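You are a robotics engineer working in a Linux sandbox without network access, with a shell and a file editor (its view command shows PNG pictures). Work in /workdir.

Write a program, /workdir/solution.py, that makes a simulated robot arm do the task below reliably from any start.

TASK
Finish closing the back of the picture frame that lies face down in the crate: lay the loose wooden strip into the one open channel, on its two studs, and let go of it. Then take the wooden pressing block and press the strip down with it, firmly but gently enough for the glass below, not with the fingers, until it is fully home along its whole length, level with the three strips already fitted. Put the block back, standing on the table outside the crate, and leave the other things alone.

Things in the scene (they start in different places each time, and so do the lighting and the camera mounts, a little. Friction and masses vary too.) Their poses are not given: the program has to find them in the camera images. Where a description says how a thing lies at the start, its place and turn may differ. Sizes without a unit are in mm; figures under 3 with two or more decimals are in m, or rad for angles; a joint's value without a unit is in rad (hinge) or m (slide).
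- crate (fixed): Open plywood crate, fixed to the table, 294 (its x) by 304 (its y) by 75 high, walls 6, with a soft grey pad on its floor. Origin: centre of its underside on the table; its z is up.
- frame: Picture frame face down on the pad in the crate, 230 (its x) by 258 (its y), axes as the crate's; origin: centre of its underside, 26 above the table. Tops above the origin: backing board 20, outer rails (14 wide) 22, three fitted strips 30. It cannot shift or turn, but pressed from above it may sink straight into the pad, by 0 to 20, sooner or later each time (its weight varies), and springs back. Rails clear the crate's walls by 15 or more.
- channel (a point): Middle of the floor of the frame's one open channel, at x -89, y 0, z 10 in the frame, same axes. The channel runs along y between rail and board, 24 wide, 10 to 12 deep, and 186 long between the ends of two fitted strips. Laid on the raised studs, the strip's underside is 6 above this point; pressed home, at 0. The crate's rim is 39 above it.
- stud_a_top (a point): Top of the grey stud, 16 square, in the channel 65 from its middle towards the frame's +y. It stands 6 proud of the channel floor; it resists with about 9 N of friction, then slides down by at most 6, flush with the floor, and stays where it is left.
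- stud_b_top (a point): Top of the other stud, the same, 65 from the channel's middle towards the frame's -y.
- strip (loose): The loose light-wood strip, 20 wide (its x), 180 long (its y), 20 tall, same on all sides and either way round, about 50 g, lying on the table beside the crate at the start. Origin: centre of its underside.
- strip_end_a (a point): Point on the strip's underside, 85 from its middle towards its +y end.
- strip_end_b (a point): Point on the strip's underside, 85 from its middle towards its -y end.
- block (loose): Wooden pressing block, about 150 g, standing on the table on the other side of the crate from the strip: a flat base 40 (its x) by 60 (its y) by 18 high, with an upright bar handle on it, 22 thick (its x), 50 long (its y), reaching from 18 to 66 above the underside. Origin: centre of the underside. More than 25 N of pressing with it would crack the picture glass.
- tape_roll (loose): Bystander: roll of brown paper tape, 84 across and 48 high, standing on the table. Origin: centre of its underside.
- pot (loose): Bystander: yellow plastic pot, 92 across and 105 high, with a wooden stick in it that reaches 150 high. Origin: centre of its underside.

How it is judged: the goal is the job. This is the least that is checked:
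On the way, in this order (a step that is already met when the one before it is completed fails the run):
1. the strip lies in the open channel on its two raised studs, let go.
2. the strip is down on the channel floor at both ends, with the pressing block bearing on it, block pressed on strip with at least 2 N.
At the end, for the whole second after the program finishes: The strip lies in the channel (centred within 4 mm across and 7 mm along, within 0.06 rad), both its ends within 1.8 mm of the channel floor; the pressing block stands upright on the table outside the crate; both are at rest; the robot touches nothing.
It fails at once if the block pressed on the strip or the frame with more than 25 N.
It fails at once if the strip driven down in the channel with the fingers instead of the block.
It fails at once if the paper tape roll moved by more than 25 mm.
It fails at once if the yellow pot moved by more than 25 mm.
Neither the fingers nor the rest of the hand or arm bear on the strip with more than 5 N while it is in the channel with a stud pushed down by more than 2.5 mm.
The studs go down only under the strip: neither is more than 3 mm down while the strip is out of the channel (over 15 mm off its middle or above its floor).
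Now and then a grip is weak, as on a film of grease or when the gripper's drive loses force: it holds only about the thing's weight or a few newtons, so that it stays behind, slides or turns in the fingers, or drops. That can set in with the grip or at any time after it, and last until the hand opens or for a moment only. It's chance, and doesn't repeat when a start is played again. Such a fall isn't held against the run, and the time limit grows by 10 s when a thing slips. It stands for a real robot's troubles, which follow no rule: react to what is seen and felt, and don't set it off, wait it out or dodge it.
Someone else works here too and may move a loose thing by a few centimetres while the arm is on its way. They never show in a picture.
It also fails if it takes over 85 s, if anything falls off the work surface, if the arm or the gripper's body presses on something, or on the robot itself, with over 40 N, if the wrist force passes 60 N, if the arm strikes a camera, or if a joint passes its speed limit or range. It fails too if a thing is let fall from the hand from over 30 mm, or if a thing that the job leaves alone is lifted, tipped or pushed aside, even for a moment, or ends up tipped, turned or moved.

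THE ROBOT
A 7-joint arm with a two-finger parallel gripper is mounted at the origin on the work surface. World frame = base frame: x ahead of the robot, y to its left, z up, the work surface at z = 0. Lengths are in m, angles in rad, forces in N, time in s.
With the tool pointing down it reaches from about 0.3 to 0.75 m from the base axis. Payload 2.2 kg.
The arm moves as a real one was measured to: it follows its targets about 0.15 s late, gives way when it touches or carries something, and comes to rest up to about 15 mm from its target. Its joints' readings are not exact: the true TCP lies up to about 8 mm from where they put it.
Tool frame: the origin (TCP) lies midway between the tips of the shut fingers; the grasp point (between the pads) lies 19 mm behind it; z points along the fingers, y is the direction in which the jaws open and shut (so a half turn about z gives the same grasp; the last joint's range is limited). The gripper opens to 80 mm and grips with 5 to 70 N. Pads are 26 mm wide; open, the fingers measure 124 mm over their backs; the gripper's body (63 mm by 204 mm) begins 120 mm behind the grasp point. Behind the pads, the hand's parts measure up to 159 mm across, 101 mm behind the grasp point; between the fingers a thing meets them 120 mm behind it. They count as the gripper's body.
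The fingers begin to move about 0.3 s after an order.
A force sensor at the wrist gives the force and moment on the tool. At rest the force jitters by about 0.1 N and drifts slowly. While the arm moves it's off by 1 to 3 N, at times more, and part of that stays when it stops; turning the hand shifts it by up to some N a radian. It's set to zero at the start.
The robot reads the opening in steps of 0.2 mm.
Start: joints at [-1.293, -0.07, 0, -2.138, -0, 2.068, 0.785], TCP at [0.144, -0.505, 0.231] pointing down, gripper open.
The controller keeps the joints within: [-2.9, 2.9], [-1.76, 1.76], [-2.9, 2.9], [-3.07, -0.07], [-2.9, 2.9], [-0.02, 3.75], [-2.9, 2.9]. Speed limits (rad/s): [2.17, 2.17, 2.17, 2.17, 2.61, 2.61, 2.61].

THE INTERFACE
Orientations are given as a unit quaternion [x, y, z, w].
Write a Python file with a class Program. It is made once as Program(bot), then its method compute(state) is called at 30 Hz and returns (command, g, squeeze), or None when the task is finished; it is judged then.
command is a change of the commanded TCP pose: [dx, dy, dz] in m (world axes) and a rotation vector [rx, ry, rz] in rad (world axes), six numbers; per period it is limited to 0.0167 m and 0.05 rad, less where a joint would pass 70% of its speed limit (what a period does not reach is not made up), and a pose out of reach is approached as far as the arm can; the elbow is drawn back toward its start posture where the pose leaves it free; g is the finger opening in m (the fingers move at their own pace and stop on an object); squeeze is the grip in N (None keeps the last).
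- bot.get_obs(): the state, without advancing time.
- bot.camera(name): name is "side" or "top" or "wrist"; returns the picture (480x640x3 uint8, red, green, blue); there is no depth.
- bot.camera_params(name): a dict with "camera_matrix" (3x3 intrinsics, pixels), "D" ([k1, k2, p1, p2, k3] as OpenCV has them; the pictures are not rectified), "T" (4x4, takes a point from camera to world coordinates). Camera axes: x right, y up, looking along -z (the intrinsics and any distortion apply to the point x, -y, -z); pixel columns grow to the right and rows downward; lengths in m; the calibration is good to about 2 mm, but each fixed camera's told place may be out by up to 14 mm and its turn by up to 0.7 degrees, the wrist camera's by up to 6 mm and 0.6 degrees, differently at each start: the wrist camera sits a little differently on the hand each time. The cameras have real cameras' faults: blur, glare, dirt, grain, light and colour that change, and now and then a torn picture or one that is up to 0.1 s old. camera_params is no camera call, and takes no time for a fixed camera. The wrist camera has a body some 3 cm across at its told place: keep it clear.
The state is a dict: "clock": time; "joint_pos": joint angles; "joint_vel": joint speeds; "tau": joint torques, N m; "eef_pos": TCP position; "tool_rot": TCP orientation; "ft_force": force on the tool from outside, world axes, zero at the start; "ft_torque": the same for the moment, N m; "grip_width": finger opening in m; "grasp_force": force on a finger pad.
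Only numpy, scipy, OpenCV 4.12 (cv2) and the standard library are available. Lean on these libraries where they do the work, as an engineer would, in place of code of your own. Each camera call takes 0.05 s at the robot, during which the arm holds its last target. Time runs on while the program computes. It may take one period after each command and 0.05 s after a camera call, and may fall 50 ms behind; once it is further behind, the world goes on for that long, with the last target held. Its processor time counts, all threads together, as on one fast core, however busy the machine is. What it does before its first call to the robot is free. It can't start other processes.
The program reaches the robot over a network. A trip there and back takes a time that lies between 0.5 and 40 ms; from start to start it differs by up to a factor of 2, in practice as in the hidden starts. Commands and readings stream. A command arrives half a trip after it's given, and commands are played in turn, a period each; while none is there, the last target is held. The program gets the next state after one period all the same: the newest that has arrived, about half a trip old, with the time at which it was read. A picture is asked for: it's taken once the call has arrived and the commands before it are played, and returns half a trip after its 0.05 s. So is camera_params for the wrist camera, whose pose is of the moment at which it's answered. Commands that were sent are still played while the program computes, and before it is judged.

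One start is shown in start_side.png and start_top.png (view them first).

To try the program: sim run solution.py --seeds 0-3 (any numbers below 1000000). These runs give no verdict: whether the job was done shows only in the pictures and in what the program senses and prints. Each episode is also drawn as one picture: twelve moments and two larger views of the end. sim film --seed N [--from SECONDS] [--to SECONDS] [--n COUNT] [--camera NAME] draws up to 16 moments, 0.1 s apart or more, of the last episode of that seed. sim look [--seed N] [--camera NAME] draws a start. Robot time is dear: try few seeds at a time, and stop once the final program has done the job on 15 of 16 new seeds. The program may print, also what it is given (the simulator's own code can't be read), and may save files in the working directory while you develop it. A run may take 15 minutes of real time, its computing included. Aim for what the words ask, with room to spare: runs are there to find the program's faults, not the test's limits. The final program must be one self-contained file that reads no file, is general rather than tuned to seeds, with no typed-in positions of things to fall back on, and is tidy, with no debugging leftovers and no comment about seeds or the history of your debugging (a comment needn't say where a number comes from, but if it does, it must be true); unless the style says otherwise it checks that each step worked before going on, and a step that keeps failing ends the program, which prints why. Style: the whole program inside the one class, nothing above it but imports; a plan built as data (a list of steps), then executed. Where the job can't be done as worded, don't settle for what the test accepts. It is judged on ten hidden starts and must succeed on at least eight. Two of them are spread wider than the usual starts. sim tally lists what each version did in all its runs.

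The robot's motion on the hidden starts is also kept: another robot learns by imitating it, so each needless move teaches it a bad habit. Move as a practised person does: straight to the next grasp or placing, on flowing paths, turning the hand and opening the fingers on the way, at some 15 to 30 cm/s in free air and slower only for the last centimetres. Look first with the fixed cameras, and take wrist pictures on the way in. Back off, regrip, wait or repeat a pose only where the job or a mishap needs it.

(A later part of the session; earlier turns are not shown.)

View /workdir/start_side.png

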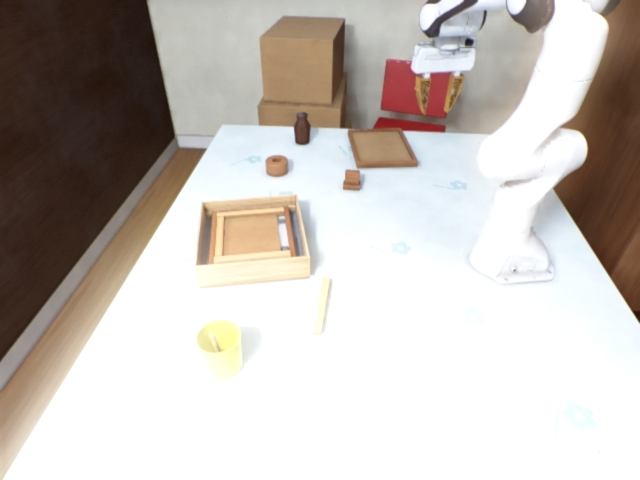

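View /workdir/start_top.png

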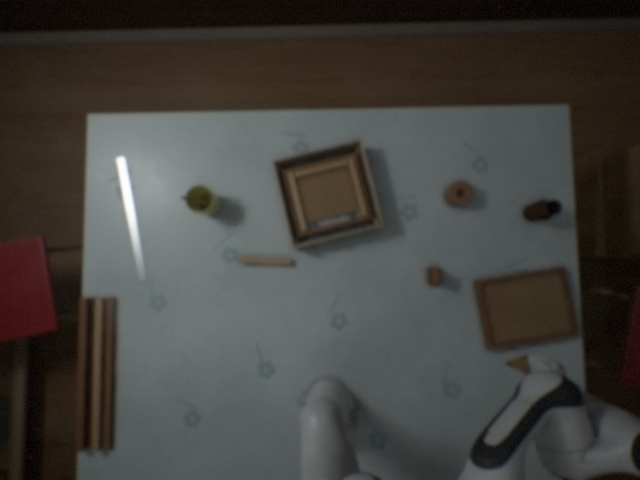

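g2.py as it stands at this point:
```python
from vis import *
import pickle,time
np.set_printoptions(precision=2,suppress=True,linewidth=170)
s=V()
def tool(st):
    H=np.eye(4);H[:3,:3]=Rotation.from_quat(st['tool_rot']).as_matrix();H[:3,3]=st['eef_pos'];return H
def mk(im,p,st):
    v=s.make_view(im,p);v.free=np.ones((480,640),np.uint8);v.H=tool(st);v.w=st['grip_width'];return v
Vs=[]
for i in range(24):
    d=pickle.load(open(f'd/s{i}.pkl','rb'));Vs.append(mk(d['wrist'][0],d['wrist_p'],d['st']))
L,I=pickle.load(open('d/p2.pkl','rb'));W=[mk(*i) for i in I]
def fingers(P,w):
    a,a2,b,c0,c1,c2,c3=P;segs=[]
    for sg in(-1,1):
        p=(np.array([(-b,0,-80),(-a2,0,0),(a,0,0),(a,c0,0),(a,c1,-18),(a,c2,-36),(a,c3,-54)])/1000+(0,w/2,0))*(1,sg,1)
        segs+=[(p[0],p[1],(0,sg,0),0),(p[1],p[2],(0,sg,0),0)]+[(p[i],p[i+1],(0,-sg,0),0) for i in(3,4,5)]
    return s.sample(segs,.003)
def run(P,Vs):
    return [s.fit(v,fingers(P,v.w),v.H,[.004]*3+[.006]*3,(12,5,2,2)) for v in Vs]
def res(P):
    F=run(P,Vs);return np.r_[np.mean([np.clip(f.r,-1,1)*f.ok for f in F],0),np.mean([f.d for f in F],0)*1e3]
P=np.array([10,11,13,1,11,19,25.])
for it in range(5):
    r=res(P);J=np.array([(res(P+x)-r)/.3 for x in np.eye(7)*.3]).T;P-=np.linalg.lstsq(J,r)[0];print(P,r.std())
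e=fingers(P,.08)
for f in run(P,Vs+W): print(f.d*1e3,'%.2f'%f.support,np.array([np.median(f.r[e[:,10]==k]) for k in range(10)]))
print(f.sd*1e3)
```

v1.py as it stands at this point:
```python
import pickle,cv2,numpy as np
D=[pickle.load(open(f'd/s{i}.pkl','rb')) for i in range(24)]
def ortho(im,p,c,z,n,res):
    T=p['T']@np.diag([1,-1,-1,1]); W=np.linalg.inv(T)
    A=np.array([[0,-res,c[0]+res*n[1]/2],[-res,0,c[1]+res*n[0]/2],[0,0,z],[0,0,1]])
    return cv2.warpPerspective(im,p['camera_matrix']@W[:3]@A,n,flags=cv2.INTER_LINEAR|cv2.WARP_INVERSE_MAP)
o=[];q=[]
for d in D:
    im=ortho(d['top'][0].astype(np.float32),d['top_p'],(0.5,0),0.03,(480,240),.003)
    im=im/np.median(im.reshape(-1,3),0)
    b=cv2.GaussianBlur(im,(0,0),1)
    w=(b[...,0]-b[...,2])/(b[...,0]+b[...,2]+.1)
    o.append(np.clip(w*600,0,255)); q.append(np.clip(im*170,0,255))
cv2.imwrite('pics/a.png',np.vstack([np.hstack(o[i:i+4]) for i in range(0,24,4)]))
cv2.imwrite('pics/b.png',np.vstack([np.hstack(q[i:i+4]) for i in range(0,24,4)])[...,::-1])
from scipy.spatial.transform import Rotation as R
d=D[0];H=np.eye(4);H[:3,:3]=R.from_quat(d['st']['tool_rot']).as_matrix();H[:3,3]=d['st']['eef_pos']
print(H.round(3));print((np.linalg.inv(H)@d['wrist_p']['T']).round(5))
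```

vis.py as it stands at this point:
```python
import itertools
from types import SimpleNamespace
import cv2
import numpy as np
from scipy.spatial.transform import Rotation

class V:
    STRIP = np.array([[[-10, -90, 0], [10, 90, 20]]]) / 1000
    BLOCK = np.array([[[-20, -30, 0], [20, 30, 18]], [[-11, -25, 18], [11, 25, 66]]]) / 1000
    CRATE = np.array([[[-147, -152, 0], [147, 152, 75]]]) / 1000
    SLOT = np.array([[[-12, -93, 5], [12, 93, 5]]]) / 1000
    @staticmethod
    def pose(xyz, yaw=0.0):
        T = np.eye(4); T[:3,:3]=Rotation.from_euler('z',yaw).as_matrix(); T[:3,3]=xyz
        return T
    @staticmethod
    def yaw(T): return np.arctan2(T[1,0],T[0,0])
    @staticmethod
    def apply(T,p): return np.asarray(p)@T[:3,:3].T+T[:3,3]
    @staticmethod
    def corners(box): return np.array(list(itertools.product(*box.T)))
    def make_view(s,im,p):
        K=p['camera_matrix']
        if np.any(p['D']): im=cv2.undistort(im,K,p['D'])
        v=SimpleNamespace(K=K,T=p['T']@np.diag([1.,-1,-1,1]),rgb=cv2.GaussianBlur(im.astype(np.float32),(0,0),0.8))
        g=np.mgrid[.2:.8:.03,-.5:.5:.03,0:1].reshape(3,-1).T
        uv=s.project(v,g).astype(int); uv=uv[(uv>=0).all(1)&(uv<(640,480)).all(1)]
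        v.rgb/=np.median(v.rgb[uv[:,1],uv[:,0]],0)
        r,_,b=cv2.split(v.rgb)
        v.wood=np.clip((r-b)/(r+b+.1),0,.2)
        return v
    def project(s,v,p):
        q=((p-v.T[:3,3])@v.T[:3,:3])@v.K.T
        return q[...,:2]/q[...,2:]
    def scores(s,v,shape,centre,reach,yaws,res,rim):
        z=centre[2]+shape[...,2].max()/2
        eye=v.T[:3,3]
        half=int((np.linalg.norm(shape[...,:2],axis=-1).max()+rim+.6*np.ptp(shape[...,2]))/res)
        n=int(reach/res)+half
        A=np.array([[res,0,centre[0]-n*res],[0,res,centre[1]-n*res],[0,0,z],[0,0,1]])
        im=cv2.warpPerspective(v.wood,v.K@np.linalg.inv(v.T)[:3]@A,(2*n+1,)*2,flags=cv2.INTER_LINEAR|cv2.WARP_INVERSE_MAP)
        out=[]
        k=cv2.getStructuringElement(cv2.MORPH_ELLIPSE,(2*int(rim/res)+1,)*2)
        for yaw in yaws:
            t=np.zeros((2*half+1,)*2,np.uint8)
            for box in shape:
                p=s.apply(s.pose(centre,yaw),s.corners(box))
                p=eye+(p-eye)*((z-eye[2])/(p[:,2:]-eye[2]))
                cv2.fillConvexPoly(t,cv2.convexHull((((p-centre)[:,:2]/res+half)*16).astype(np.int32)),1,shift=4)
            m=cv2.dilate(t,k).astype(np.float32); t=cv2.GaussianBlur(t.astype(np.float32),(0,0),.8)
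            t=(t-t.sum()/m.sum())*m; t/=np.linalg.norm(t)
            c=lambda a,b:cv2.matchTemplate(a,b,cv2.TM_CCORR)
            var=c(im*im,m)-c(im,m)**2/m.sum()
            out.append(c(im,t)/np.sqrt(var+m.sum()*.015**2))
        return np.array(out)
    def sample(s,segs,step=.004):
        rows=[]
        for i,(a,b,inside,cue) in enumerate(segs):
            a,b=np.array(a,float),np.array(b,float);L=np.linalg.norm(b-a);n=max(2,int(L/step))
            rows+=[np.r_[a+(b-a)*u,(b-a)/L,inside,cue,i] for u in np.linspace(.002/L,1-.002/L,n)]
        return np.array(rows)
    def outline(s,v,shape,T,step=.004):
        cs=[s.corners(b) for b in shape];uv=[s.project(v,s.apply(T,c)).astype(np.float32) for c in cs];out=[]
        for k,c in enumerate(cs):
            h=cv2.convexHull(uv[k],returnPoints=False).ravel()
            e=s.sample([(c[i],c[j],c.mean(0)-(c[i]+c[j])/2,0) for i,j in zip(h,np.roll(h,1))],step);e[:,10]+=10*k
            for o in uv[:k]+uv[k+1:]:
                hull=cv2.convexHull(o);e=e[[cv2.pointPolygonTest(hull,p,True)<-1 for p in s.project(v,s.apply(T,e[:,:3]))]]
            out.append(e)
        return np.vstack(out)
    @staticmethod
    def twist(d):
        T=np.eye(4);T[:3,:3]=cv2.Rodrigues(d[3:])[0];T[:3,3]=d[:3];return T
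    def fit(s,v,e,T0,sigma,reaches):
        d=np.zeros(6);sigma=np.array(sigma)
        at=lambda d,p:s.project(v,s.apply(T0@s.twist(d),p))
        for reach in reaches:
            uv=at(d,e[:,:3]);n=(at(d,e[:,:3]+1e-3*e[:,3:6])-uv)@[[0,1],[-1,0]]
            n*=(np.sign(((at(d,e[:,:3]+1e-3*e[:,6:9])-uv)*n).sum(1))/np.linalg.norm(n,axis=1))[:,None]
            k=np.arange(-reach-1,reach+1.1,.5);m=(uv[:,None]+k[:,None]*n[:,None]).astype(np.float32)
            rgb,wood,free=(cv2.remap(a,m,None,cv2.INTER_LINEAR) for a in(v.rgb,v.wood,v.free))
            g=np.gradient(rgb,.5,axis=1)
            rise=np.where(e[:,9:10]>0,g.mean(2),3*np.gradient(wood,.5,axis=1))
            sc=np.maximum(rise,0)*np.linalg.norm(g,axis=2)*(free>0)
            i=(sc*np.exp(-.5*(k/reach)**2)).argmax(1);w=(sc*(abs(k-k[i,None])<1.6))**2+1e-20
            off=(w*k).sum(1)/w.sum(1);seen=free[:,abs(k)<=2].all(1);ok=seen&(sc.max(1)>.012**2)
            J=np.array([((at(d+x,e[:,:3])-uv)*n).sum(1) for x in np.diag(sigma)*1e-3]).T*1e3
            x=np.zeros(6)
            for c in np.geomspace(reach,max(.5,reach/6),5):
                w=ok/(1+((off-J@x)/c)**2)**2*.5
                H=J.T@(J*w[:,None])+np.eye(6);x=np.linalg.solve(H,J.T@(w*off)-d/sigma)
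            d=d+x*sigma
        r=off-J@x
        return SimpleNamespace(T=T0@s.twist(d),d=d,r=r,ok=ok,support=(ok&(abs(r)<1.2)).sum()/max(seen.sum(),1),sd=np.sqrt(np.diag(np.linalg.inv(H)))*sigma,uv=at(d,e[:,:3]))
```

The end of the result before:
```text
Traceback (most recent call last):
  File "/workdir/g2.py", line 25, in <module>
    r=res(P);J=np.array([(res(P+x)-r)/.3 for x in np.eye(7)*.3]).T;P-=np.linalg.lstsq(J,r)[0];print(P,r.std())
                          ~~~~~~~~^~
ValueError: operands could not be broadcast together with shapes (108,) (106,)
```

```bash
cd /workdir; python3 - <<'E'
t=open('g2.py').read()
t=t.replace("return np.r_[np.mean([np.clip(f.r,-1,1)*f.ok for f in F],0),","m=np.mean([np.clip(f.r,-3,3)*f.ok for f in F],0);k=fingers(P,.08)[:,10];return np.r_[[a.mean() for j in range(10) for a in np.array_split(m[k==j],3)],")
open('g2.py','w').write(t)
E
OMP_NUM_THREADS=1 python3 g2.py
```

```text
[11.81  8.16 10.46  2.27  9.82 20.83 25.78] 1.2888305968100506
[11.49  7.18  9.76  3.75 11.92 19.96 27.31] 1.1466034969546288
[12.15  6.32  9.03  2.69 11.45 20.85 27.6 ] 1.2958702830327953
[10.18  6.94 10.43  0.8  10.85 21.23 27.99] 1.1592341542546616
[10.91  4.81  8.28  0.61 13.14 22.37 28.08] 1.0574206212246329
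[-1.29 -3.26  0.94 -0.16  0.31  0.26] 0.57 [-0.   -0.63  3.85  0.99  0.87 -0.53  1.05 -0.06  0.54 -0.42]
[  0.64 -10.17  -1.    -2.23  -1.09   1.04] 0.59 [ 0.18 -0.48  1.05  1.21  1.36  0.14  0.77 -0.01  0.78  0.09]
[-2.04 -5.28  0.66 -0.6  -0.05  0.23] 0.60 [ 0.03  0.28  3.88  1.17  1.06 -0.2   1.02 -0.12  0.05 -0.03]
[ 2.23 -5.61  0.3  -1.61 -0.79  0.16] 0.56 [ 0.02 -1.04  0.15  0.14  0.09  0.    0.39 -0.32  0.42 -0.18]
[ 4.02 -5.85  1.47 -2.68 -0.73 -0.07] 0.61 [-0.03 -0.6   4.49  4.95  1.94 -0.61  4.41 -0.84 -0.28 -0.93]
[ 6.23 -4.94  0.43 -0.59 -1.45 -0.44] 0.58 [ 0.08 -0.74  3.29  0.85  0.78 -0.04  0.9  -0.63  0.08 -0.06]
[ 1.12 -3.62  0.04 -1.65 -0.63  0.28] 0.57 [ 0.01  0.12  0.25  0.24  0.17 -0.03  0.32 -0.03  0.29 -0.44]
[-1.23 -4.17  1.12  0.19  0.46  0.23] 0.37 [-0.06 -0.07 -0.24  0.93  0.13 -0.48  0.1  -2.58 -2.18 -2.25]
[-2.51 -5.32  1.71  0.27  0.78 -1.4 ] 0.36 [ 1.5   2.34 -0.19  1.22  0.65 -0.25 -0.13 -2.37 -1.47 -1.28]
[ 1.61 -3.34  0.96  0.24 -0.49 -0.33] 0.58 [-0.03  0.12  3.43  0.68  0.61 -0.06  0.76 -0.6   0.02 -0.19]
[ 0.2  -9.79  0.02 -2.81 -0.82  0.68] 0.57 [ 0.04  0.31  0.51  0.48  0.39 -0.25  0.59  0.    0.8  -0.13]
[-2.39 -4.04 -0.08 -0.95 -0.37  0.44] 0.59 [ 0.15 -0.1   3.85  1.18  1.07 -0.03  1.21 -0.45  0.18  0.54]
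[ 3.51 -6.54 -0.46 -2.57 -1.27  0.65] 0.59 [ 0.03 -0.22  0.1   0.09  0.05  0.12  0.29  0.04  0.29  0.2 ]
[ 1.14 -2.43  0.97 -1.61 -0.74 -0.12] 0.63 [ 0.02 -0.71  3.22  0.33  0.28 -0.11  0.28 -0.39  0.06 -0.12]
[-0.9  -3.95  1.4  -1.69  0.17 -0.12] 0.57 [-0.03  0.25  3.44  0.54  0.48 -0.59  0.36 -0.2   0.03 -0.49]
[-0.67 -7.16  3.09 -0.64  1.52 -1.22] 0.44 [ 0.01  2.   -0.01  0.75 -0.14 -2.33 -0.12 -1.1  -0.78 -1.43]
[-0.75 -7.58 -4.18 -2.39 -0.62  1.79] 0.39 [ 0.31  0.16  0.   -0.03 -0.09  0.78  0.31 -0.07  0.66  0.46]
[ 5.44 -7.7  -2.41 -2.29 -0.95  1.2 ] 0.53 [ 0.2   0.16  0.35  0.33  0.26  0.62  0.54 -0.26  0.54  0.39]
[-3.75  0.43  0.45 -0.03  1.05  1.52] 0.60 [-0.07  2.74 -0.58  0.22 -0.21 -3.44  1.61 -0.45  0.48  0.65]
[-2.18 -6.2   1.77 -0.15  0.49 -1.4 ] 0.44 [ 0.08  0.1  -1.32  0.53  0.21 -0.53 -0.14 -1.08 -1.09 -0.83]
[ 2.5  -6.23 -2.47 -0.34 -0.77  0.62] 0.48 [0.12 0.14 0.21 0.19 0.13 0.61 0.49 0.12 0.72 0.23]
[ 4.82 -6.51 -3.34 -1.55 -1.36  1.13] 0.46 [0.33 0.06 0.37 0.35 0.28 0.51 0.55 0.09 0.9  0.8 ]
[ 0.83 -5.03  0.11 -1.27 -0.96  0.41] 0.64 [ 0.03 -0.2   3.59  0.68  0.59  0.01  0.77 -0.38  0.43 -0.05]
[ 0.08 -5.29 -0.56 -1.91 -0.86  0.61] 0.60 [ 0.01 -1.85  3.5   3.52  1.45  0.01  0.66 -0.2   0.32  0.24]
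[-1.31 -3.34  0.99  0.38  0.52  0.26] 0.56 [-0.01 -0.67  4.    1.28  1.15 -0.42  1.24 -0.2   0.52 -0.35]
[-4.94  0.4  -0.76  2.02 -0.03 -0.18] 0.49 [ 0.29  2.72 -0.39  0.77  0.03 -0.52  2.53 -1.96 -1.99 -2.17]
[-3.89  0.58  1.52  0.25  1.56 -0.05] 0.47 [-0.93  1.67 -0.29  1.89  1.87 -2.12  2.68 -0.62 -0.08 -0.58]
[-1.65  4.73 -0.47  0.94 -0.14 -0.04] 0.46 [-1.4  -0.04 -0.93  0.1  -0.55 -0.46  0.29  2.41  2.63  2.8 ]
[-1.56  5.07 -0.04  2.3  -0.36 -0.38] 0.58 [-0.73  0.07 -0.25  0.27 -0.44 -0.43 -0.1   2.63  0.98  2.69]
[-2.98 -0.79 -0.67  1.08 -0.08 -0.8 ] 0.52 [ 0.17  0.27  1.03  1.63  2.96 -0.75  2.95 -1.44 -0.32 -1.06]
[-3.42 -0.4  -0.73  0.37 -0.13 -1.12] 0.50 [ 0.11  2.6   0.34  2.58  2.3  -1.26  2.66 -2.22 -0.79 -1.38]
[0.55 0.32 2.14 4.89 5.74 5.54]
```

```bash
cd /workdir; sed -n '1,/^def res/p' g2.py | sed '$d' > g3.py; cat >> g3.py <<'E'
P=np.array([10,10,13,1,11,19,25.]);o=[]
for v in (Vs[0],Vs[1],W[2]):
    uv=s.project(v,s.apply(v.H,fingers(P,v.w)[:,:3]));row=[]
    for a in(v.rgb*200,np.dstack([v.wood*1200]*3)):
        im=cv2.resize(np.clip(a,0,255).astype(np.uint8)[230:360,260:490],None,fx=4,fy=4,interpolation=cv2.INTER_CUBIC)
        for p in uv: cv2.circle(im,tuple(((p-(260,230))*4+2).astype(int).tolist()),2,(255,0,0),-1)
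        row.append(im)
    o.append(np.hstack(row))
cv2.imwrite('pics/a.png',np.vstack(o)[...,::-1])
v=W[2];print(v.rgb[180,340:388].T,v.wood[180,340:388])
E
python3 g3.py
```

View /workdir/pics/a.png

```text
[[1.3  1.3  1.29 1.28 1.27 1.26 1.27 1.3  1.33 1.35 1.35 1.35 1.34 1.33 1.33 1.33 1.33 1.33 1.33 1.33 1.32 1.31 1.3  1.3  1.29 1.29 1.29 1.31 1.32 1.32 1.32 1.32 1.33
  1.33 1.32 1.28 1.18 1.01 0.85 0.75 0.72 0.73 0.75 0.77 0.8  0.81 0.81 0.81]
 [1.41 1.4  1.39 1.38 1.37 1.36 1.36 1.38 1.41 1.42 1.41 1.37 1.33 1.29 1.29 1.29 1.29 1.29 1.29 1.28 1.27 1.27 1.24 1.21 1.18 1.18 1.21 1.25 1.28 1.29 1.29 1.28 1.29
  1.3  1.28 1.22 1.09 0.94 0.83 0.79 0.78 0.8  0.82 0.84 0.86 0.88 0.89 0.9 ]
 [1.63 1.62 1.61 1.6  1.58 1.57 1.57 1.58 1.58 1.56 1.5  1.4  1.3  1.23 1.22 1.22 1.21 1.21 1.21 1.21 1.19 1.16 1.13 1.1  1.08 1.07 1.1  1.14 1.19 1.22 1.22 1.21 1.22
  1.24 1.21 1.14 1.05 0.95 0.9  0.87 0.88 0.9  0.93 0.96 0.98 1.01 1.02 1.02]] [0.   0.   0.   0.   0.   0.   0.   0.   0.   0.   0.   0.   0.01 0.04 0.04 0.04 0.04 0.05 0.05 0.05 0.05 0.06 0.07 0.08 0.08 0.09 0.08 0.07 0.05 0.04 0.04 0.04 0.04
 0.03 0.04 0.05 0.06 0.03 0.   0.   0.   0.   0.   0.   0.   0.   0.   0.  ]
```

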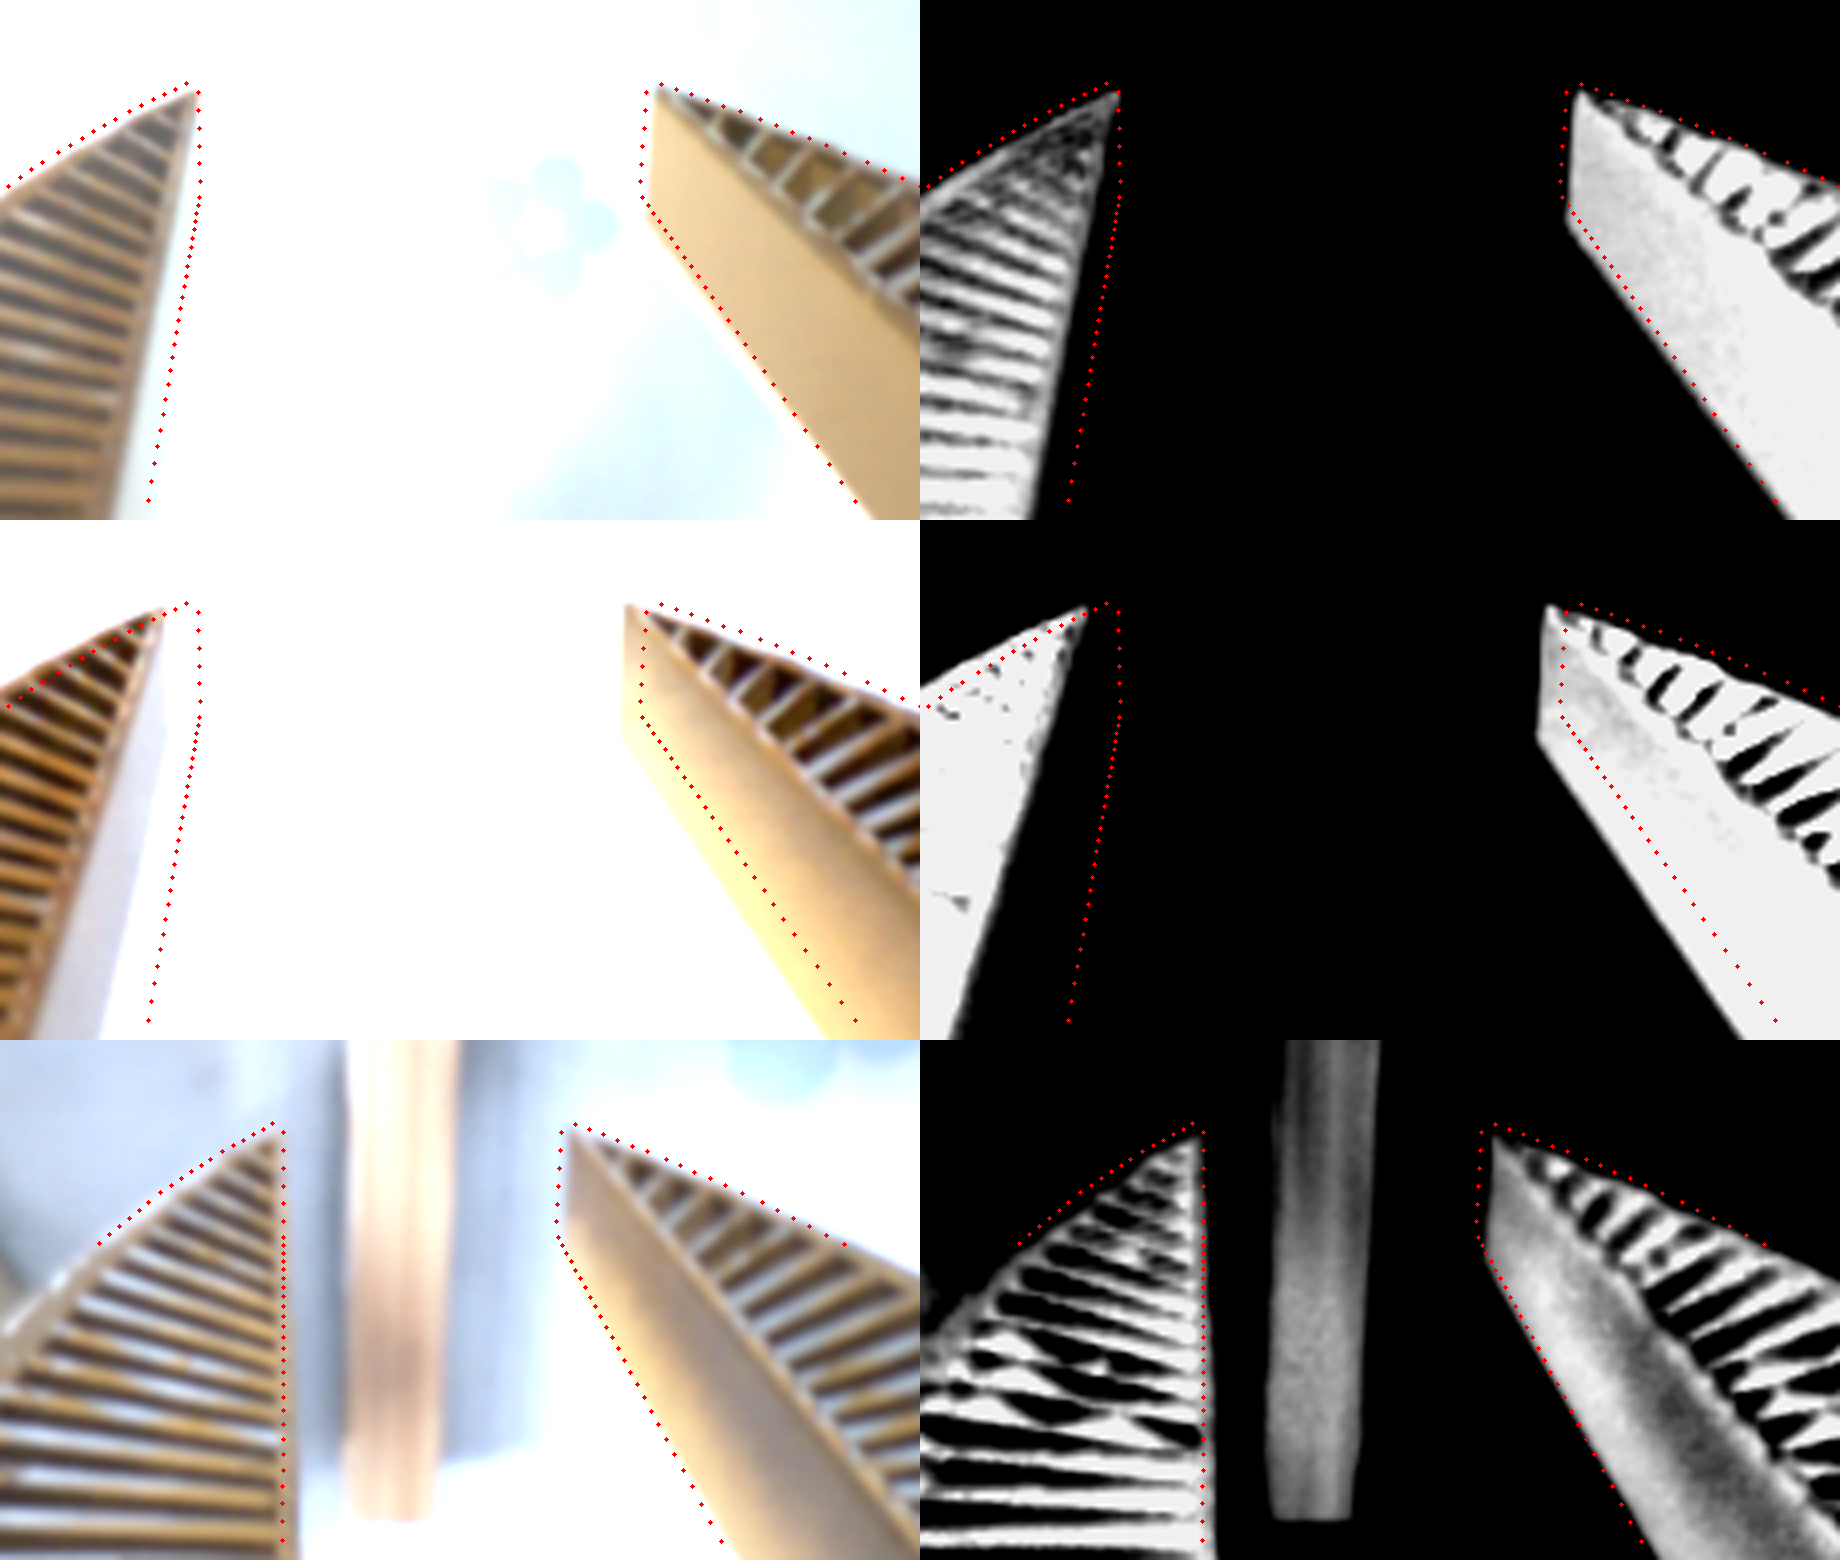

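```bash
cd /workdir; python3 - <<'E'
t=open('vis.py').read()
a=t.index("        g=np.mgrid[.2");b=t.index("        return v\n")
t=t[:a]+'''        px=v.rgb[::8,::8].reshape(-1,3);px=px[px[:,2]>=np.percentile(px[:,2],70)]
        v.rgb=cv2.multiply(v.rgb,(*(1/np.median(px,0)).tolist(),0))
        r,_,b=cv2.split(v.rgb)
        v.wood=(r-b)/(r+b+.1)
'''+t[b:]
t=t.replace("rise=np.where(e[:,9:10]>0,g.mean(2),3*np.gradient(wood,.5,axis=1))","rise=np.choose(e[:,9:10].astype(int),[3*np.gradient(wood,.5,axis=1),g.mean(2),-g[...,2]])")
t=t.replace("        out=[]\n        k=","        im=np.clip(im,0,.2);out=[]\n        k=")
open('vis.py','w').write(t)
t=open('g2.py').read()
a=t.index("def fingers");b=t.index("def run")
t=t[:a]+'''def fingers(P,w):
    a,a2,b,c0,c1,c2,c3,c4,g=P;segs=[]
    for sg in(-1,1):
        p=(np.array([(-b,g,-90),(-a2,g,0),(a,g,0),(a,c0,0),(a,c1,-18),(a,c2,-36),(a,c3,-54),(a,c4,-68)])/1000+(0,w/2,0))*(1,sg,1)
        segs+=[(p[0],p[1],(0,sg,0),2),(p[1],p[2],(0,sg,0),2)]+[(p[i],p[i+1],(0,-sg,0),2) for i in(3,4,5,6)]
    return s.sample(segs,.002)
'''+t[b:]
t=t.replace("[10,11,13,1,11,19,25.]","[10,12,13,1,12,20,26.,30,0.5]").replace("eye(7)","eye(9)").replace("range(10)","range(12)")
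open('g2.py','w').write(t)
E
OMP_NUM_THREADS=1 python3 g2.py
```

```text
[10.34 11.44 14.19  4.15 12.7  22.38 26.47 34.32  0.7 ] 1.492025311415803
[11.06 11.62 13.    3.27 13.66 22.94 29.31 34.28  0.76] 0.7629325409905404
[10.57 11.92 13.37  4.67 14.84 23.1  31.01 34.01  0.74] 0.520427396448965
[ 9.63 13.09 14.14  5.17 15.29 23.78 31.16 34.39  0.8 ] 0.35081413659198896
[ 9.46 13.85 13.59  5.87 15.57 23.86 31.3  34.42  0.66] 0.3334797603486395
[-2.23  1.24  0.87  6.02  0.91 -4.46] 0.99 [-0.01  0.64 -0.02  0.01  0.1   0.11  0.05 -0.14  0.1   0.57 -0.29 -0.28]
[-1.49 -4.64  1.52  2.03  0.2  -5.13] 1.00 [-0.07  0.38  0.08 -0.01  0.04 -0.07 -0.1   0.03 -0.1  -0.08 -0.42 -0.37]
[-3.56  0.54  3.11 -2.39  2.12  2.06] 1.00 [-0.1   0.09 -0.09 -0.21 -0.05 -0.07 -0.11  0.21 -0.29 -0.02 -0.17  0.47]
[ 1.17 -0.17  0.66  3.54  0.24  1.05] 1.00 [-0.06  0.65 -0.04 -0.24  0.03 -0.12 -0.05  0.1  -0.17  0.16 -0.17  0.35]
[ 2.58 -0.29  7.1   3.31  0.76 -2.27] 1.00 [-0.13  0.52  0.09 -0.12 -0.03 -0.23 -0.09 -0.04 -0.28 -0.13 -0.54 -0.06]
[5.19 1.11 6.69 0.25 1.53 2.59] 0.99 [-0.23  0.4  -0.08 -0.21 -0.07 -0.46 -0.37  1.06 -0.18 -0.07 -0.22 -0.46]
[  5.41  -3.32 -14.64   1.11  -2.68   5.28] 0.77 [ 0.35 -0.69 -0.29  0.22  0.75  1.91  0.34  0.09  0.65  0.59  0.73  1.19]
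[ 0.83 -1.77  1.14 -0.33 -0.37 -1.46] 1.00 [-0.08  0.59  0.13 -0.01 -0.07 -0.29  0.04 -0.03  0.01  0.2  -0.18 -0.18]
[-0.64 -2.34  0.87 -3.56  1.27  1.8 ] 0.99 [-0.05  0.07 -0.06 -0.08 -0.09 -0.17  0.02  0.1   0.14  0.5  -0.03 -0.2 ]
[ 0.97  2.06  1.75 -0.96  3.68 -2.55] 1.00 [-0.07  0.15 -0.04 -0.2   0.07  0.1  -0.17  0.72 -0.55 -0.35 -0.43 -0.23]
[-2.26 -4.44  4.93  4.88  1.58 -3.34] 1.00 [-0.04  0.6   0.02 -0.08  0.04  0.04 -0.   -0.31 -0.05  0.36 -0.3   0.45]
[-3.73  1.69  4.34 -4.73  1.81  1.84] 1.00 [-0.16 -0.01 -0.03 -0.06 -0.07 -0.31 -0.14  0.22 -0.15 -0.15 -0.4   0.04]
[ 2.52 -1.1  -0.36  2.84  0.83 -1.71] 1.00 [-0.08  0.6  -0.03 -0.09 -0.01 -0.21 -0.15  0.55 -0.1   0.04 -0.43 -0.43]
[ 0.67  2.7   0.52 -2.62  3.56 -2.51] 1.00 [-0.08  0.18 -0.11 -0.01  0.09  0.07 -0.14  0.9  -0.47 -0.1  -0.27 -0.26]
[-1.74  0.76  1.86  3.31  2.49 -3.26] 1.00 [-0.09  0.27 -0.07 -0.08  0.04  0.11 -0.17  0.32 -0.22 -0.19 -0.41 -0.32]
[ 1.33 -6.12 -0.95  2.76 -3.14 -1.67] 1.00 [-0.08  0.39  0.1   0.01 -0.09 -0.28 -0.14  0.24  0.02 -0.12 -0.47 -0.47]
[-2.52 -1.44 -0.71 -1.62  0.5  -1.48] 1.00 [-0.09  0.23 -0.03 -0.03 -0.03 -0.13 -0.12  0.32 -0.01 -0.06 -0.27 -0.29]
[ 4.34 -1.27 -1.75 -3.01  2.38  3.24] 1.00 [-0.06  0.27 -0.03 -0.17 -0.1  -0.21 -0.04  0.23 -0.09  0.46  0.08 -0.09]
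[-2.92  0.4  -0.84  0.13  2.3   0.43] 1.00 [-0.11  0.51  0.   -0.1  -0.03 -0.12 -0.12  0.42 -0.32 -0.05 -0.13 -0.08]
[-0.5  -3.38  3.33  0.02  4.05  6.68] 1.00 [-0.16  0.66 -0.28 -0.31 -0.09 -0.2  -0.09  0.22 -0.11  0.1   0.07  0.25]
[ 1.   -0.31 -0.14  3.48 -1.13 -2.96] 1.00 [-0.04  0.39  0.11 -0.    0.03 -0.04 -0.02 -0.04 -0.12  0.24 -0.44  0.09]
[ 3.1  -0.02  0.27 -3.67  3.51 -2.21] 1.00 [-0.06  0.2   0.02 -0.07  0.11 -0.07  0.05  0.03 -0.28  0.42 -0.23  0.37]
[  4.3   -4.68 -10.5    0.12  -2.13   3.73] 0.74 [ 0.18 -0.77  2.7   1.58  0.15  0.16  0.81  0.04  0.19  0.34  0.55  1.  ]
[-0.73  0.12 -3.53 -2.61 -0.11 -1.52] 0.99 [-0.05  0.2   0.11 -0.04  0.04 -0.09  0.08 -0.04  0.06  0.59 -0.14  0.16]
[-2.24  1.25  0.95  5.98  0.89 -4.39] 0.98 [-0.02  0.69 -0.02  0.01  0.11  0.11  0.04 -0.16  0.09  0.53 -0.27 -0.2 ]
[-4.16  2.29  4.88  5.59  0.72 -4.13] 0.89 [-0.04  2.93 -0.65  0.28  0.49 -0.   -0.09 -0.2  -0.2  -0.25 -0.89 -1.16]
[-4.01  2.16  4.17  6.96  0.12 -4.68] 0.96 [-0.08  1.51 -0.15  0.69  0.45  0.02 -0.06 -0.31 -0.    0.04 -0.37 -0.56]
[-4.59  1.63 -0.36  3.23  0.16  0.02] 0.50 [-0.04 -1.96 -0.68  0.06  0.24  0.05 -0.06 -1.61 -0.88  1.67  1.95  2.59]
[-4.71  1.86  0.    0.35  2.49 -0.44] 0.53 [-0.09 -1.83 -0.75  0.1   0.21  0.24 -0.06 -1.13 -0.83  0.08  1.67  2.53]
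[-2.9   0.91  0.43  7.71  0.48 -3.33] 0.98 [ 0.17 -0.06 -0.36  0.34  0.4   0.16 -0.05 -0.06 -0.88 -0.47  0.58 -0.06]
[-2.6   0.63 -0.95  5.35  0.63 -6.43] 0.95 [ 0.17 -0.36 -0.18  0.35  0.51  0.54  0.06 -0.29 -0.44 -0.02 -0.93  0.08]
[0.32 0.21 1.1  3.29 4.47 3.76]
```

```bash
cd /workdir; sed -n '1,/^def res/p' g2.py | sed '$d' > g3.py; cat >> g3.py <<'E'
o=[np.clip(v.rgb[340:470,100:640]**.7*330,0,255).astype(np.uint8) for v in Vs]
cv2.imwrite('pics/a.png',np.vstack([np.hstack(o[i:i+3]) for i in range(0,24,3)]+[cv2.resize(o[12],None,fx=3,fy=3,interpolation=cv2.INTER_CUBIC)])[...,::-1])
E
python3 g3.py
```

View /workdir/pics/a.png

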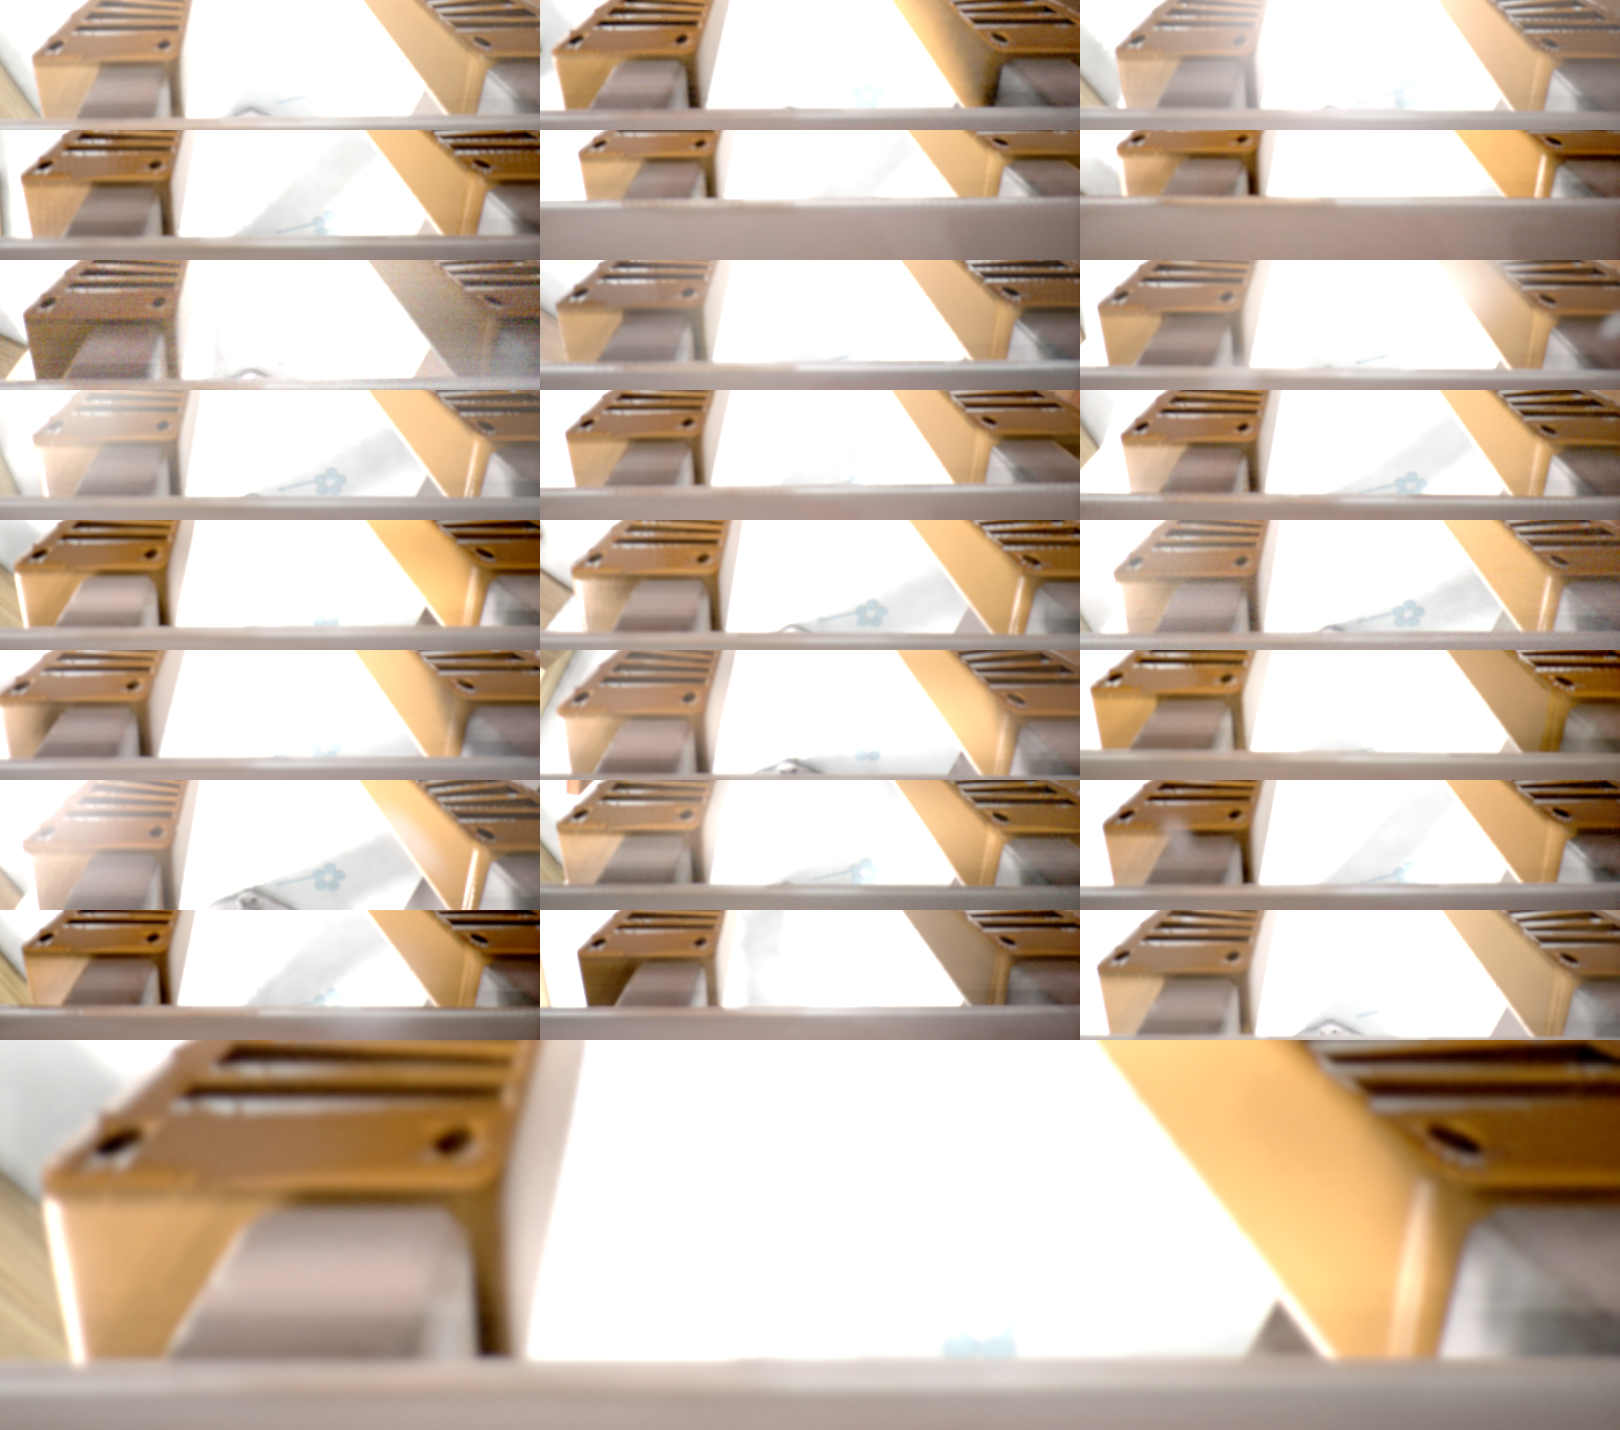

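```bash
cd /workdir; sed -n '1,/^def run/p' g2.py | sed '$d' > g3.py; cat >> g3.py <<'E'
def holes(H,w): return np.array([(H[0],-w*500-H[2],H[3]),(H[0],-w*500-H[1],H[3]),(H[0],w*500+H[1],H[3])])/1000
def spots(v):
    r=np.log(v.rgb[...,0]+.03);return cv2.GaussianBlur(r,(0,0),6)-cv2.GaussianBlur(r,(0,0),2.5)
def find(v,H):
    S=spots(v);p=holes(H,v.w);c=np.zeros(3)
    for st in(.001,.0002):
        g=c+np.mgrid[-9:10,-9:10,-9:10].reshape(3,-1).T*st
        c=g[cv2.remap(S,s.project(v,s.apply(v.H,p+g[:,None])).astype(np.float32),None,cv2.INTER_CUBIC).sum(1).argmax()]
    uv=s.project(v,s.apply(v.H,p+c));g=np.mgrid[-3:3:.1,-3:3:.1].reshape(2,-1).T
    m=(uv+g[:,None]).astype(np.float32);A=cv2.remap(S,m,None,cv2.INTER_CUBIC)
    return c,uv+g[A.argmax(0)],A.max(0),uv
def back(v,uv,x):
    C=np.linalg.inv(v.H)@v.T;r=np.c_[uv,np.ones(len(uv))]@np.linalg.inv(v.K).T@C[:3,:3].T;return (C[:3,3]+r*((x-C[0,3])/r[:,:1]))*1e3
b=back(Vs[0],np.array([(148,377),(257,377),(575,377.)]),.013);print(b)
H=[13,(b[2,1]-b[1,1])/2-40.24,(b[2,1]-b[1,1])/2-40.24+b[1,1]-b[0,1],b[0,2]]
for it in range(2):
    F=[find(v,H) for v in Vs];b=back(Vs[0],np.mean([f[1] for f in F],0),.013);print(b)
    H=[13,(b[2,1]-b[1,1])/2-40.24,(b[2,1]-b[1,1])/2-40.24+b[1,1]-b[0,1],b[:,2].mean()]
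print(H)
for v in Vs+W: f=find(v,H);v.c=f[0];v.q=f[2]
piv=np.array([.013,0,H[3]/1e3])
def run(P,Vs):
    o=[]
    for v in Vs:
        e=fingers(P,v.w);e[:,:3]-=piv;o.append(s.fit(v,e,v.H@s.pose(v.c+piv),[.0001,.0001,.0001]+[.006]*3,(5,2,2)))
    return o
def res(P):
    F=run(P,Vs);m=np.mean([np.clip(f.r,-3,3)*f.ok for f in F],0);k=fingers(P,.08)[:,10];return np.r_[[a.mean() for j in range(12) for a in np.array_split(m[k==j],3)],np.mean([f.d for f in F],0)*1e3*[3,3,3,.3,.3,.3]]
P=np.array([9.46,13.85,13.59,5.87,15.57,23.86,31.3,34.42,0.66])
for it in range(5):
    r=res(P);J=np.array([(res(P+x)-r)/.3 for x in np.eye(9)*.3]).T;P-=np.linalg.lstsq(J,r)[0];print(P,r.std())
e=fingers(P,.08)
for v,f in zip(Vs+W,run(P,Vs+W)): print(v.c*1e3,v.q,f.d*1e3,'%.2f'%f.support,np.array([np.median(f.r[e[:,10]==k]) for k in range(12)]))
E
OMP_NUM_THREADS=1 python3 g3.py
```

```text
[[  13.    -75.1  -122.14]
 [  13.    -45.07 -122.12]
 [  13.     42.67 -122.06]]
[[  13.    -76.22 -121.47]
 [  13.    -46.3  -121.54]
 [  13.     43.21 -121.65]]
[[  13.    -76.23 -121.47]
 [  13.    -46.3  -121.54]
 [  13.     43.21 -121.66]]
[13, np.float64(4.518166665362116), np.float64(34.44235474180747), np.float64(-121.55692700323807)]
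[10.02 12.91 13.13  5.69 14.96 23.14 30.64 33.66  0.46] 0.44621451111746596
[10.33 13.13 12.91  4.59 14.45 22.53 30.05 33.21  0.43] 0.39447590554128914
[10.47 12.92 12.91  4.25 14.06 22.24 29.72 33.08  0.41] 0.38976874549346036
[10.71 12.92 12.88  3.5  13.61 21.71 29.25 32.67  0.4 ] 0.3871345345872334
[10.7  12.96 12.89  3.55 13.52 21.76 29.26 32.71  0.42] 0.3868136341782163
[-2.2  1.2 -0.6] [0.41 0.4  0.34] [ 0.    0.02  0.    1.9  -0.84 -4.55] 0.99 [-0.49  0.51 -0.1  -0.12 -0.03  0.07  0.05 -0.33  0.11  0.67 -0.21 -0.29]
[-1.4 -5.   0.4] [0.72 0.72 0.53] [-0.    0.02  0.   -1.04 -1.97 -5.5 ] 1.00 [-0.48  0.31 -0.05 -0.12 -0.02 -0.12 -0.12  0.01 -0.02 -0.02 -0.31 -0.29]
[-3.6 -1.   2.4] [0.34 0.12 0.26] [  0.     0.04  -0.   -10.51  -1.42  -2.02] 0.94 [-0.76  0.09 -0.24 -0.24 -0.04  0.06 -0.05  0.26 -0.17  0.21  0.19  0.24]
[ 1.4 -0.8 -1.4] [0.78 0.57 0.63] [ 0.    0.02  0.   -1.35 -1.82 -1.81] 0.91 [-0.96  0.17 -0.12 -0.29  0.02 -0.    0.01 -0.09  0.04  0.39  0.16  0.5 ]
[ 2.4 -1.   6. ] [0.58 0.51 0.55] [ 0.01  0.03  0.   -3.03 -0.05 -5.54] 0.96 [-0.7   0.47  0.05 -0.19 -0.12 -0.26 -0.07 -0.03  0.06  0.15 -0.28 -0.37]
[ 5.  -0.2  3.6] [0.59 0.5  0.61] [ 0.02  0.02  0.   -7.31  2.55  0.32] 0.86 [-1.22 -0.07 -0.1  -0.26 -0.19 -0.21 -0.24  0.36  0.01  0.14 -0.24 -0.41]
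[ 0.6  0.8 -2.8] [0.49 0.33 0.34] [-0.01  0.02 -0.   -1.08 -2.14 -6.35] 0.95 [-0.21  0.43  0.12  0.13  0.1  -0.05 -1.01  0.3  -0.24 -0.3  -0.42 -0.45]
[ 1.2 -3.  -0.2] [0.52 0.26 0.57] [-0.    0.04 -0.   -6.65 -4.46 -5.09] 0.93 [-0.82  0.34  0.01 -0.05 -0.03 -0.09  0.1  -0.08  0.12  0.49  0.21  0.56]
[-0.8 -3.8  0.4] [0.44 0.26 0.4 ] [ -0.     0.03  -0.   -10.77  -1.08  -0.71] 0.97 [-0.54  0.26 -0.1  -0.17 -0.13 -0.1   0.05  0.24  0.16  0.59  0.09 -0.04]
[ 0.4  0.8 -0.6] [0.16 0.2  0.29] [ 0.02  0.03  0.   -7.61  6.03 -4.48] 0.96 [-0.8  -0.03 -0.15 -0.3  -0.1   0.01 -0.16  0.15 -0.28 -0.11 -0.27 -0.35]
[-2.6 -4.6  4.6] [0.64 0.56 0.53] [ 0.01  0.03  0.   -0.09  0.67 -5.16] 1.00 [-0.31  0.84 -0.04 -0.23 -0.08 -0.1   0.11 -0.14  0.08  0.58 -0.13 -0.23]
[-3.8 -0.2  3.8] [0.65 0.6  0.49] [  0.01   0.04  -0.   -13.27  -1.47  -2.64] 0.95 [-0.8   0.05 -0.18 -0.19 -0.13 -0.17 -0.01  0.38  0.04  0.14 -0.06 -0.04]
[ 2.6 -1.4 -2.8] [0.74 0.6  0.59] [-0.    0.    0.    0.2  -0.12 -1.4 ] 0.95 [-0.74  0.18 -0.09 -0.17 -0.11 -0.07 -0.21  0.1  -0.1  -0.04 -0.4  -0.42]
[ 0.2  1.4 -1.4] [0.47 0.5  0.46] [ 0.01  0.03  0.   -8.74  3.75 -3.12] 0.98 [-0.68  0.15 -0.24 -0.18 -0.16 -0.03 -0.13  0.4  -0.36  0.01 -0.3  -0.28]
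[-1.8  0.4  0.2] [0.25 0.37 0.32] [-0.    0.01  0.   -0.74  0.26 -3.5 ] 0.98 [-0.58  0.12 -0.21 -0.17 -0.    0.18 -0.26  0.06 -0.22 -0.14 -0.29 -0.28]
[ 2.2 -6.4 -2.8] [0.43 0.5  0.43] [-0.02  0.    0.   -0.05 -7.97 -2.15] 0.99 [-0.72  0.06 -0.02 -0.05 -0.07 -0.01 -0.26 -0.   -0.01 -0.02 -0.24 -0.25]
[-2.4 -2.6 -1.6] [0.42 0.36 0.29] [ 0.    0.03 -0.   -7.64 -2.53 -3.48] 0.98 [-0.61  0.27 -0.15 -0.16 -0.02 -0.12 -0.07  0.33  0.06  0.07 -0.1  -0.19]
[ 3.8 -2.8 -2.2] [0.67 0.5  0.63] [  0.01   0.04  -0.   -11.5    1.91   0.08] 0.96 [-0.54  0.5  -0.11 -0.17 -0.17 -0.17  0.07  0.29  0.08  0.65  0.26 -0.18]
[-3.  -0.6 -2.6] [0.13 0.25 0.37] [ 0.01  0.02 -0.   -5.63  0.94 -1.46] 0.94 [-0.8   0.29 -0.14 -0.19 -0.1  -0.08 -0.07  0.16 -0.2   0.12  0.03  0.04]
[-1.2 -4.8  1.4] [0.6  0.29 0.55] [ 0.03  0.02 -0.   -7.99  6.41  1.72] 0.88 [-1.15  0.18 -0.3  -0.4  -0.25 -0.19  0.34  0.21  0.03  0.32  0.17  0.04]
[ 1.4 -0.8 -1.2] [0.77 0.72 0.8 ] [-0.01  0.03  0.   -1.82 -5.   -4.84] 0.99 [-0.54  0.38 -0.01 -0.07 -0.03  0.03  0.   -0.11 -0.06  0.56 -0.09 -0.22]
[ 2.4 -1.4  0. ] [0.88 0.87 0.81] [  0.02   0.05  -0.   -10.27   3.03  -4.72] 1.00 [-0.3   0.56 -0.07 -0.24 -0.1  -0.23  0.07  0.16 -0.03  0.61  0.07 -0.22]
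[-1.4 -0.4  3.2] [0.69 0.58 0.64] [ 0.01 -0.01 -0.    2.54  3.76 -8.92] 0.91 [ 0.1   0.85  0.22  0.7   0.22  0.09 -0.1   1.36 -0.47 -0.34 -0.45 -0.4 ]
[-0.6 -1.  -3.2] [0.57 0.48 0.56] [-0.01  0.04 -0.01 -8.77 -4.9  -3.08] 0.99 [-0.19  0.63 -0.04 -0.09 -0.02 -0.11  0.07  0.24  0.17  0.93  0.25  0.25]
[-2.2  1.2 -0.6] [0.41 0.41 0.34] [ 0.    0.02  0.    1.92 -0.83 -4.55] 0.99 [-0.49  0.51 -0.08 -0.13  0.    0.06  0.04 -0.35  0.08  0.68 -0.16 -0.3 ]
[-2.   1.  -0.4] [0.37 0.23 0.39] [-0.01  0.03 -0.   -0.82 -7.75 -6.35] 0.63 [-1.87  2.75 -0.12  1.1   1.55  1.38  0.03 -0.45 -0.    0.22 -0.09 -0.11]
[-2.   1.  -0.6] [0.43 0.39 0.48] [-0.02  0.03 -0.01 -2.78 -8.31 -4.57] 0.69 [-1.74  1.63  0.04  1.22  1.44  1.93  0.01 -0.92  0.05  0.38 -0.08  0.14]
[-2.6  0.6 -0.2] [0.58 0.42 0.28] [-0.01  0.02 -0.   -2.75 -6.29 -1.45] 0.38 [-0.09 -2.43  0.95  2.05  2.53  2.32 -0.   -0.35 -0.19 -1.79 -1.84 -0.32]
[-2.6  0.6 -0.2] [0.58 0.44 0.28] [-0.02  0.01 -0.01 -5.6  -7.79 -1.52] 0.44 [ 0.01 -1.97  0.8   1.69  2.29  2.51  0.02 -0.01  0.13  1.4  -1.06 -0.28]
[-2.2  1.  -0.6] [0.56 0.48 0.33] [-0.02  0.01 -0.    2.87 -5.83 -3.15] 0.96 [ 0.07 -0.05 -0.29  0.27  0.63  0.52 -0.11  0.04 -0.74 -0.27  0.87  0.48]
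[-2.2  1.  -0.4] [0.58 0.57 0.37] [-0.02 -0.01 -0.01  3.11 -5.75 -2.66] 0.96 [ 0.29 -0.06 -0.06  0.62  0.72  0.7  -0.    0.18 -0.38  0.17 -0.1  -0.15]
```

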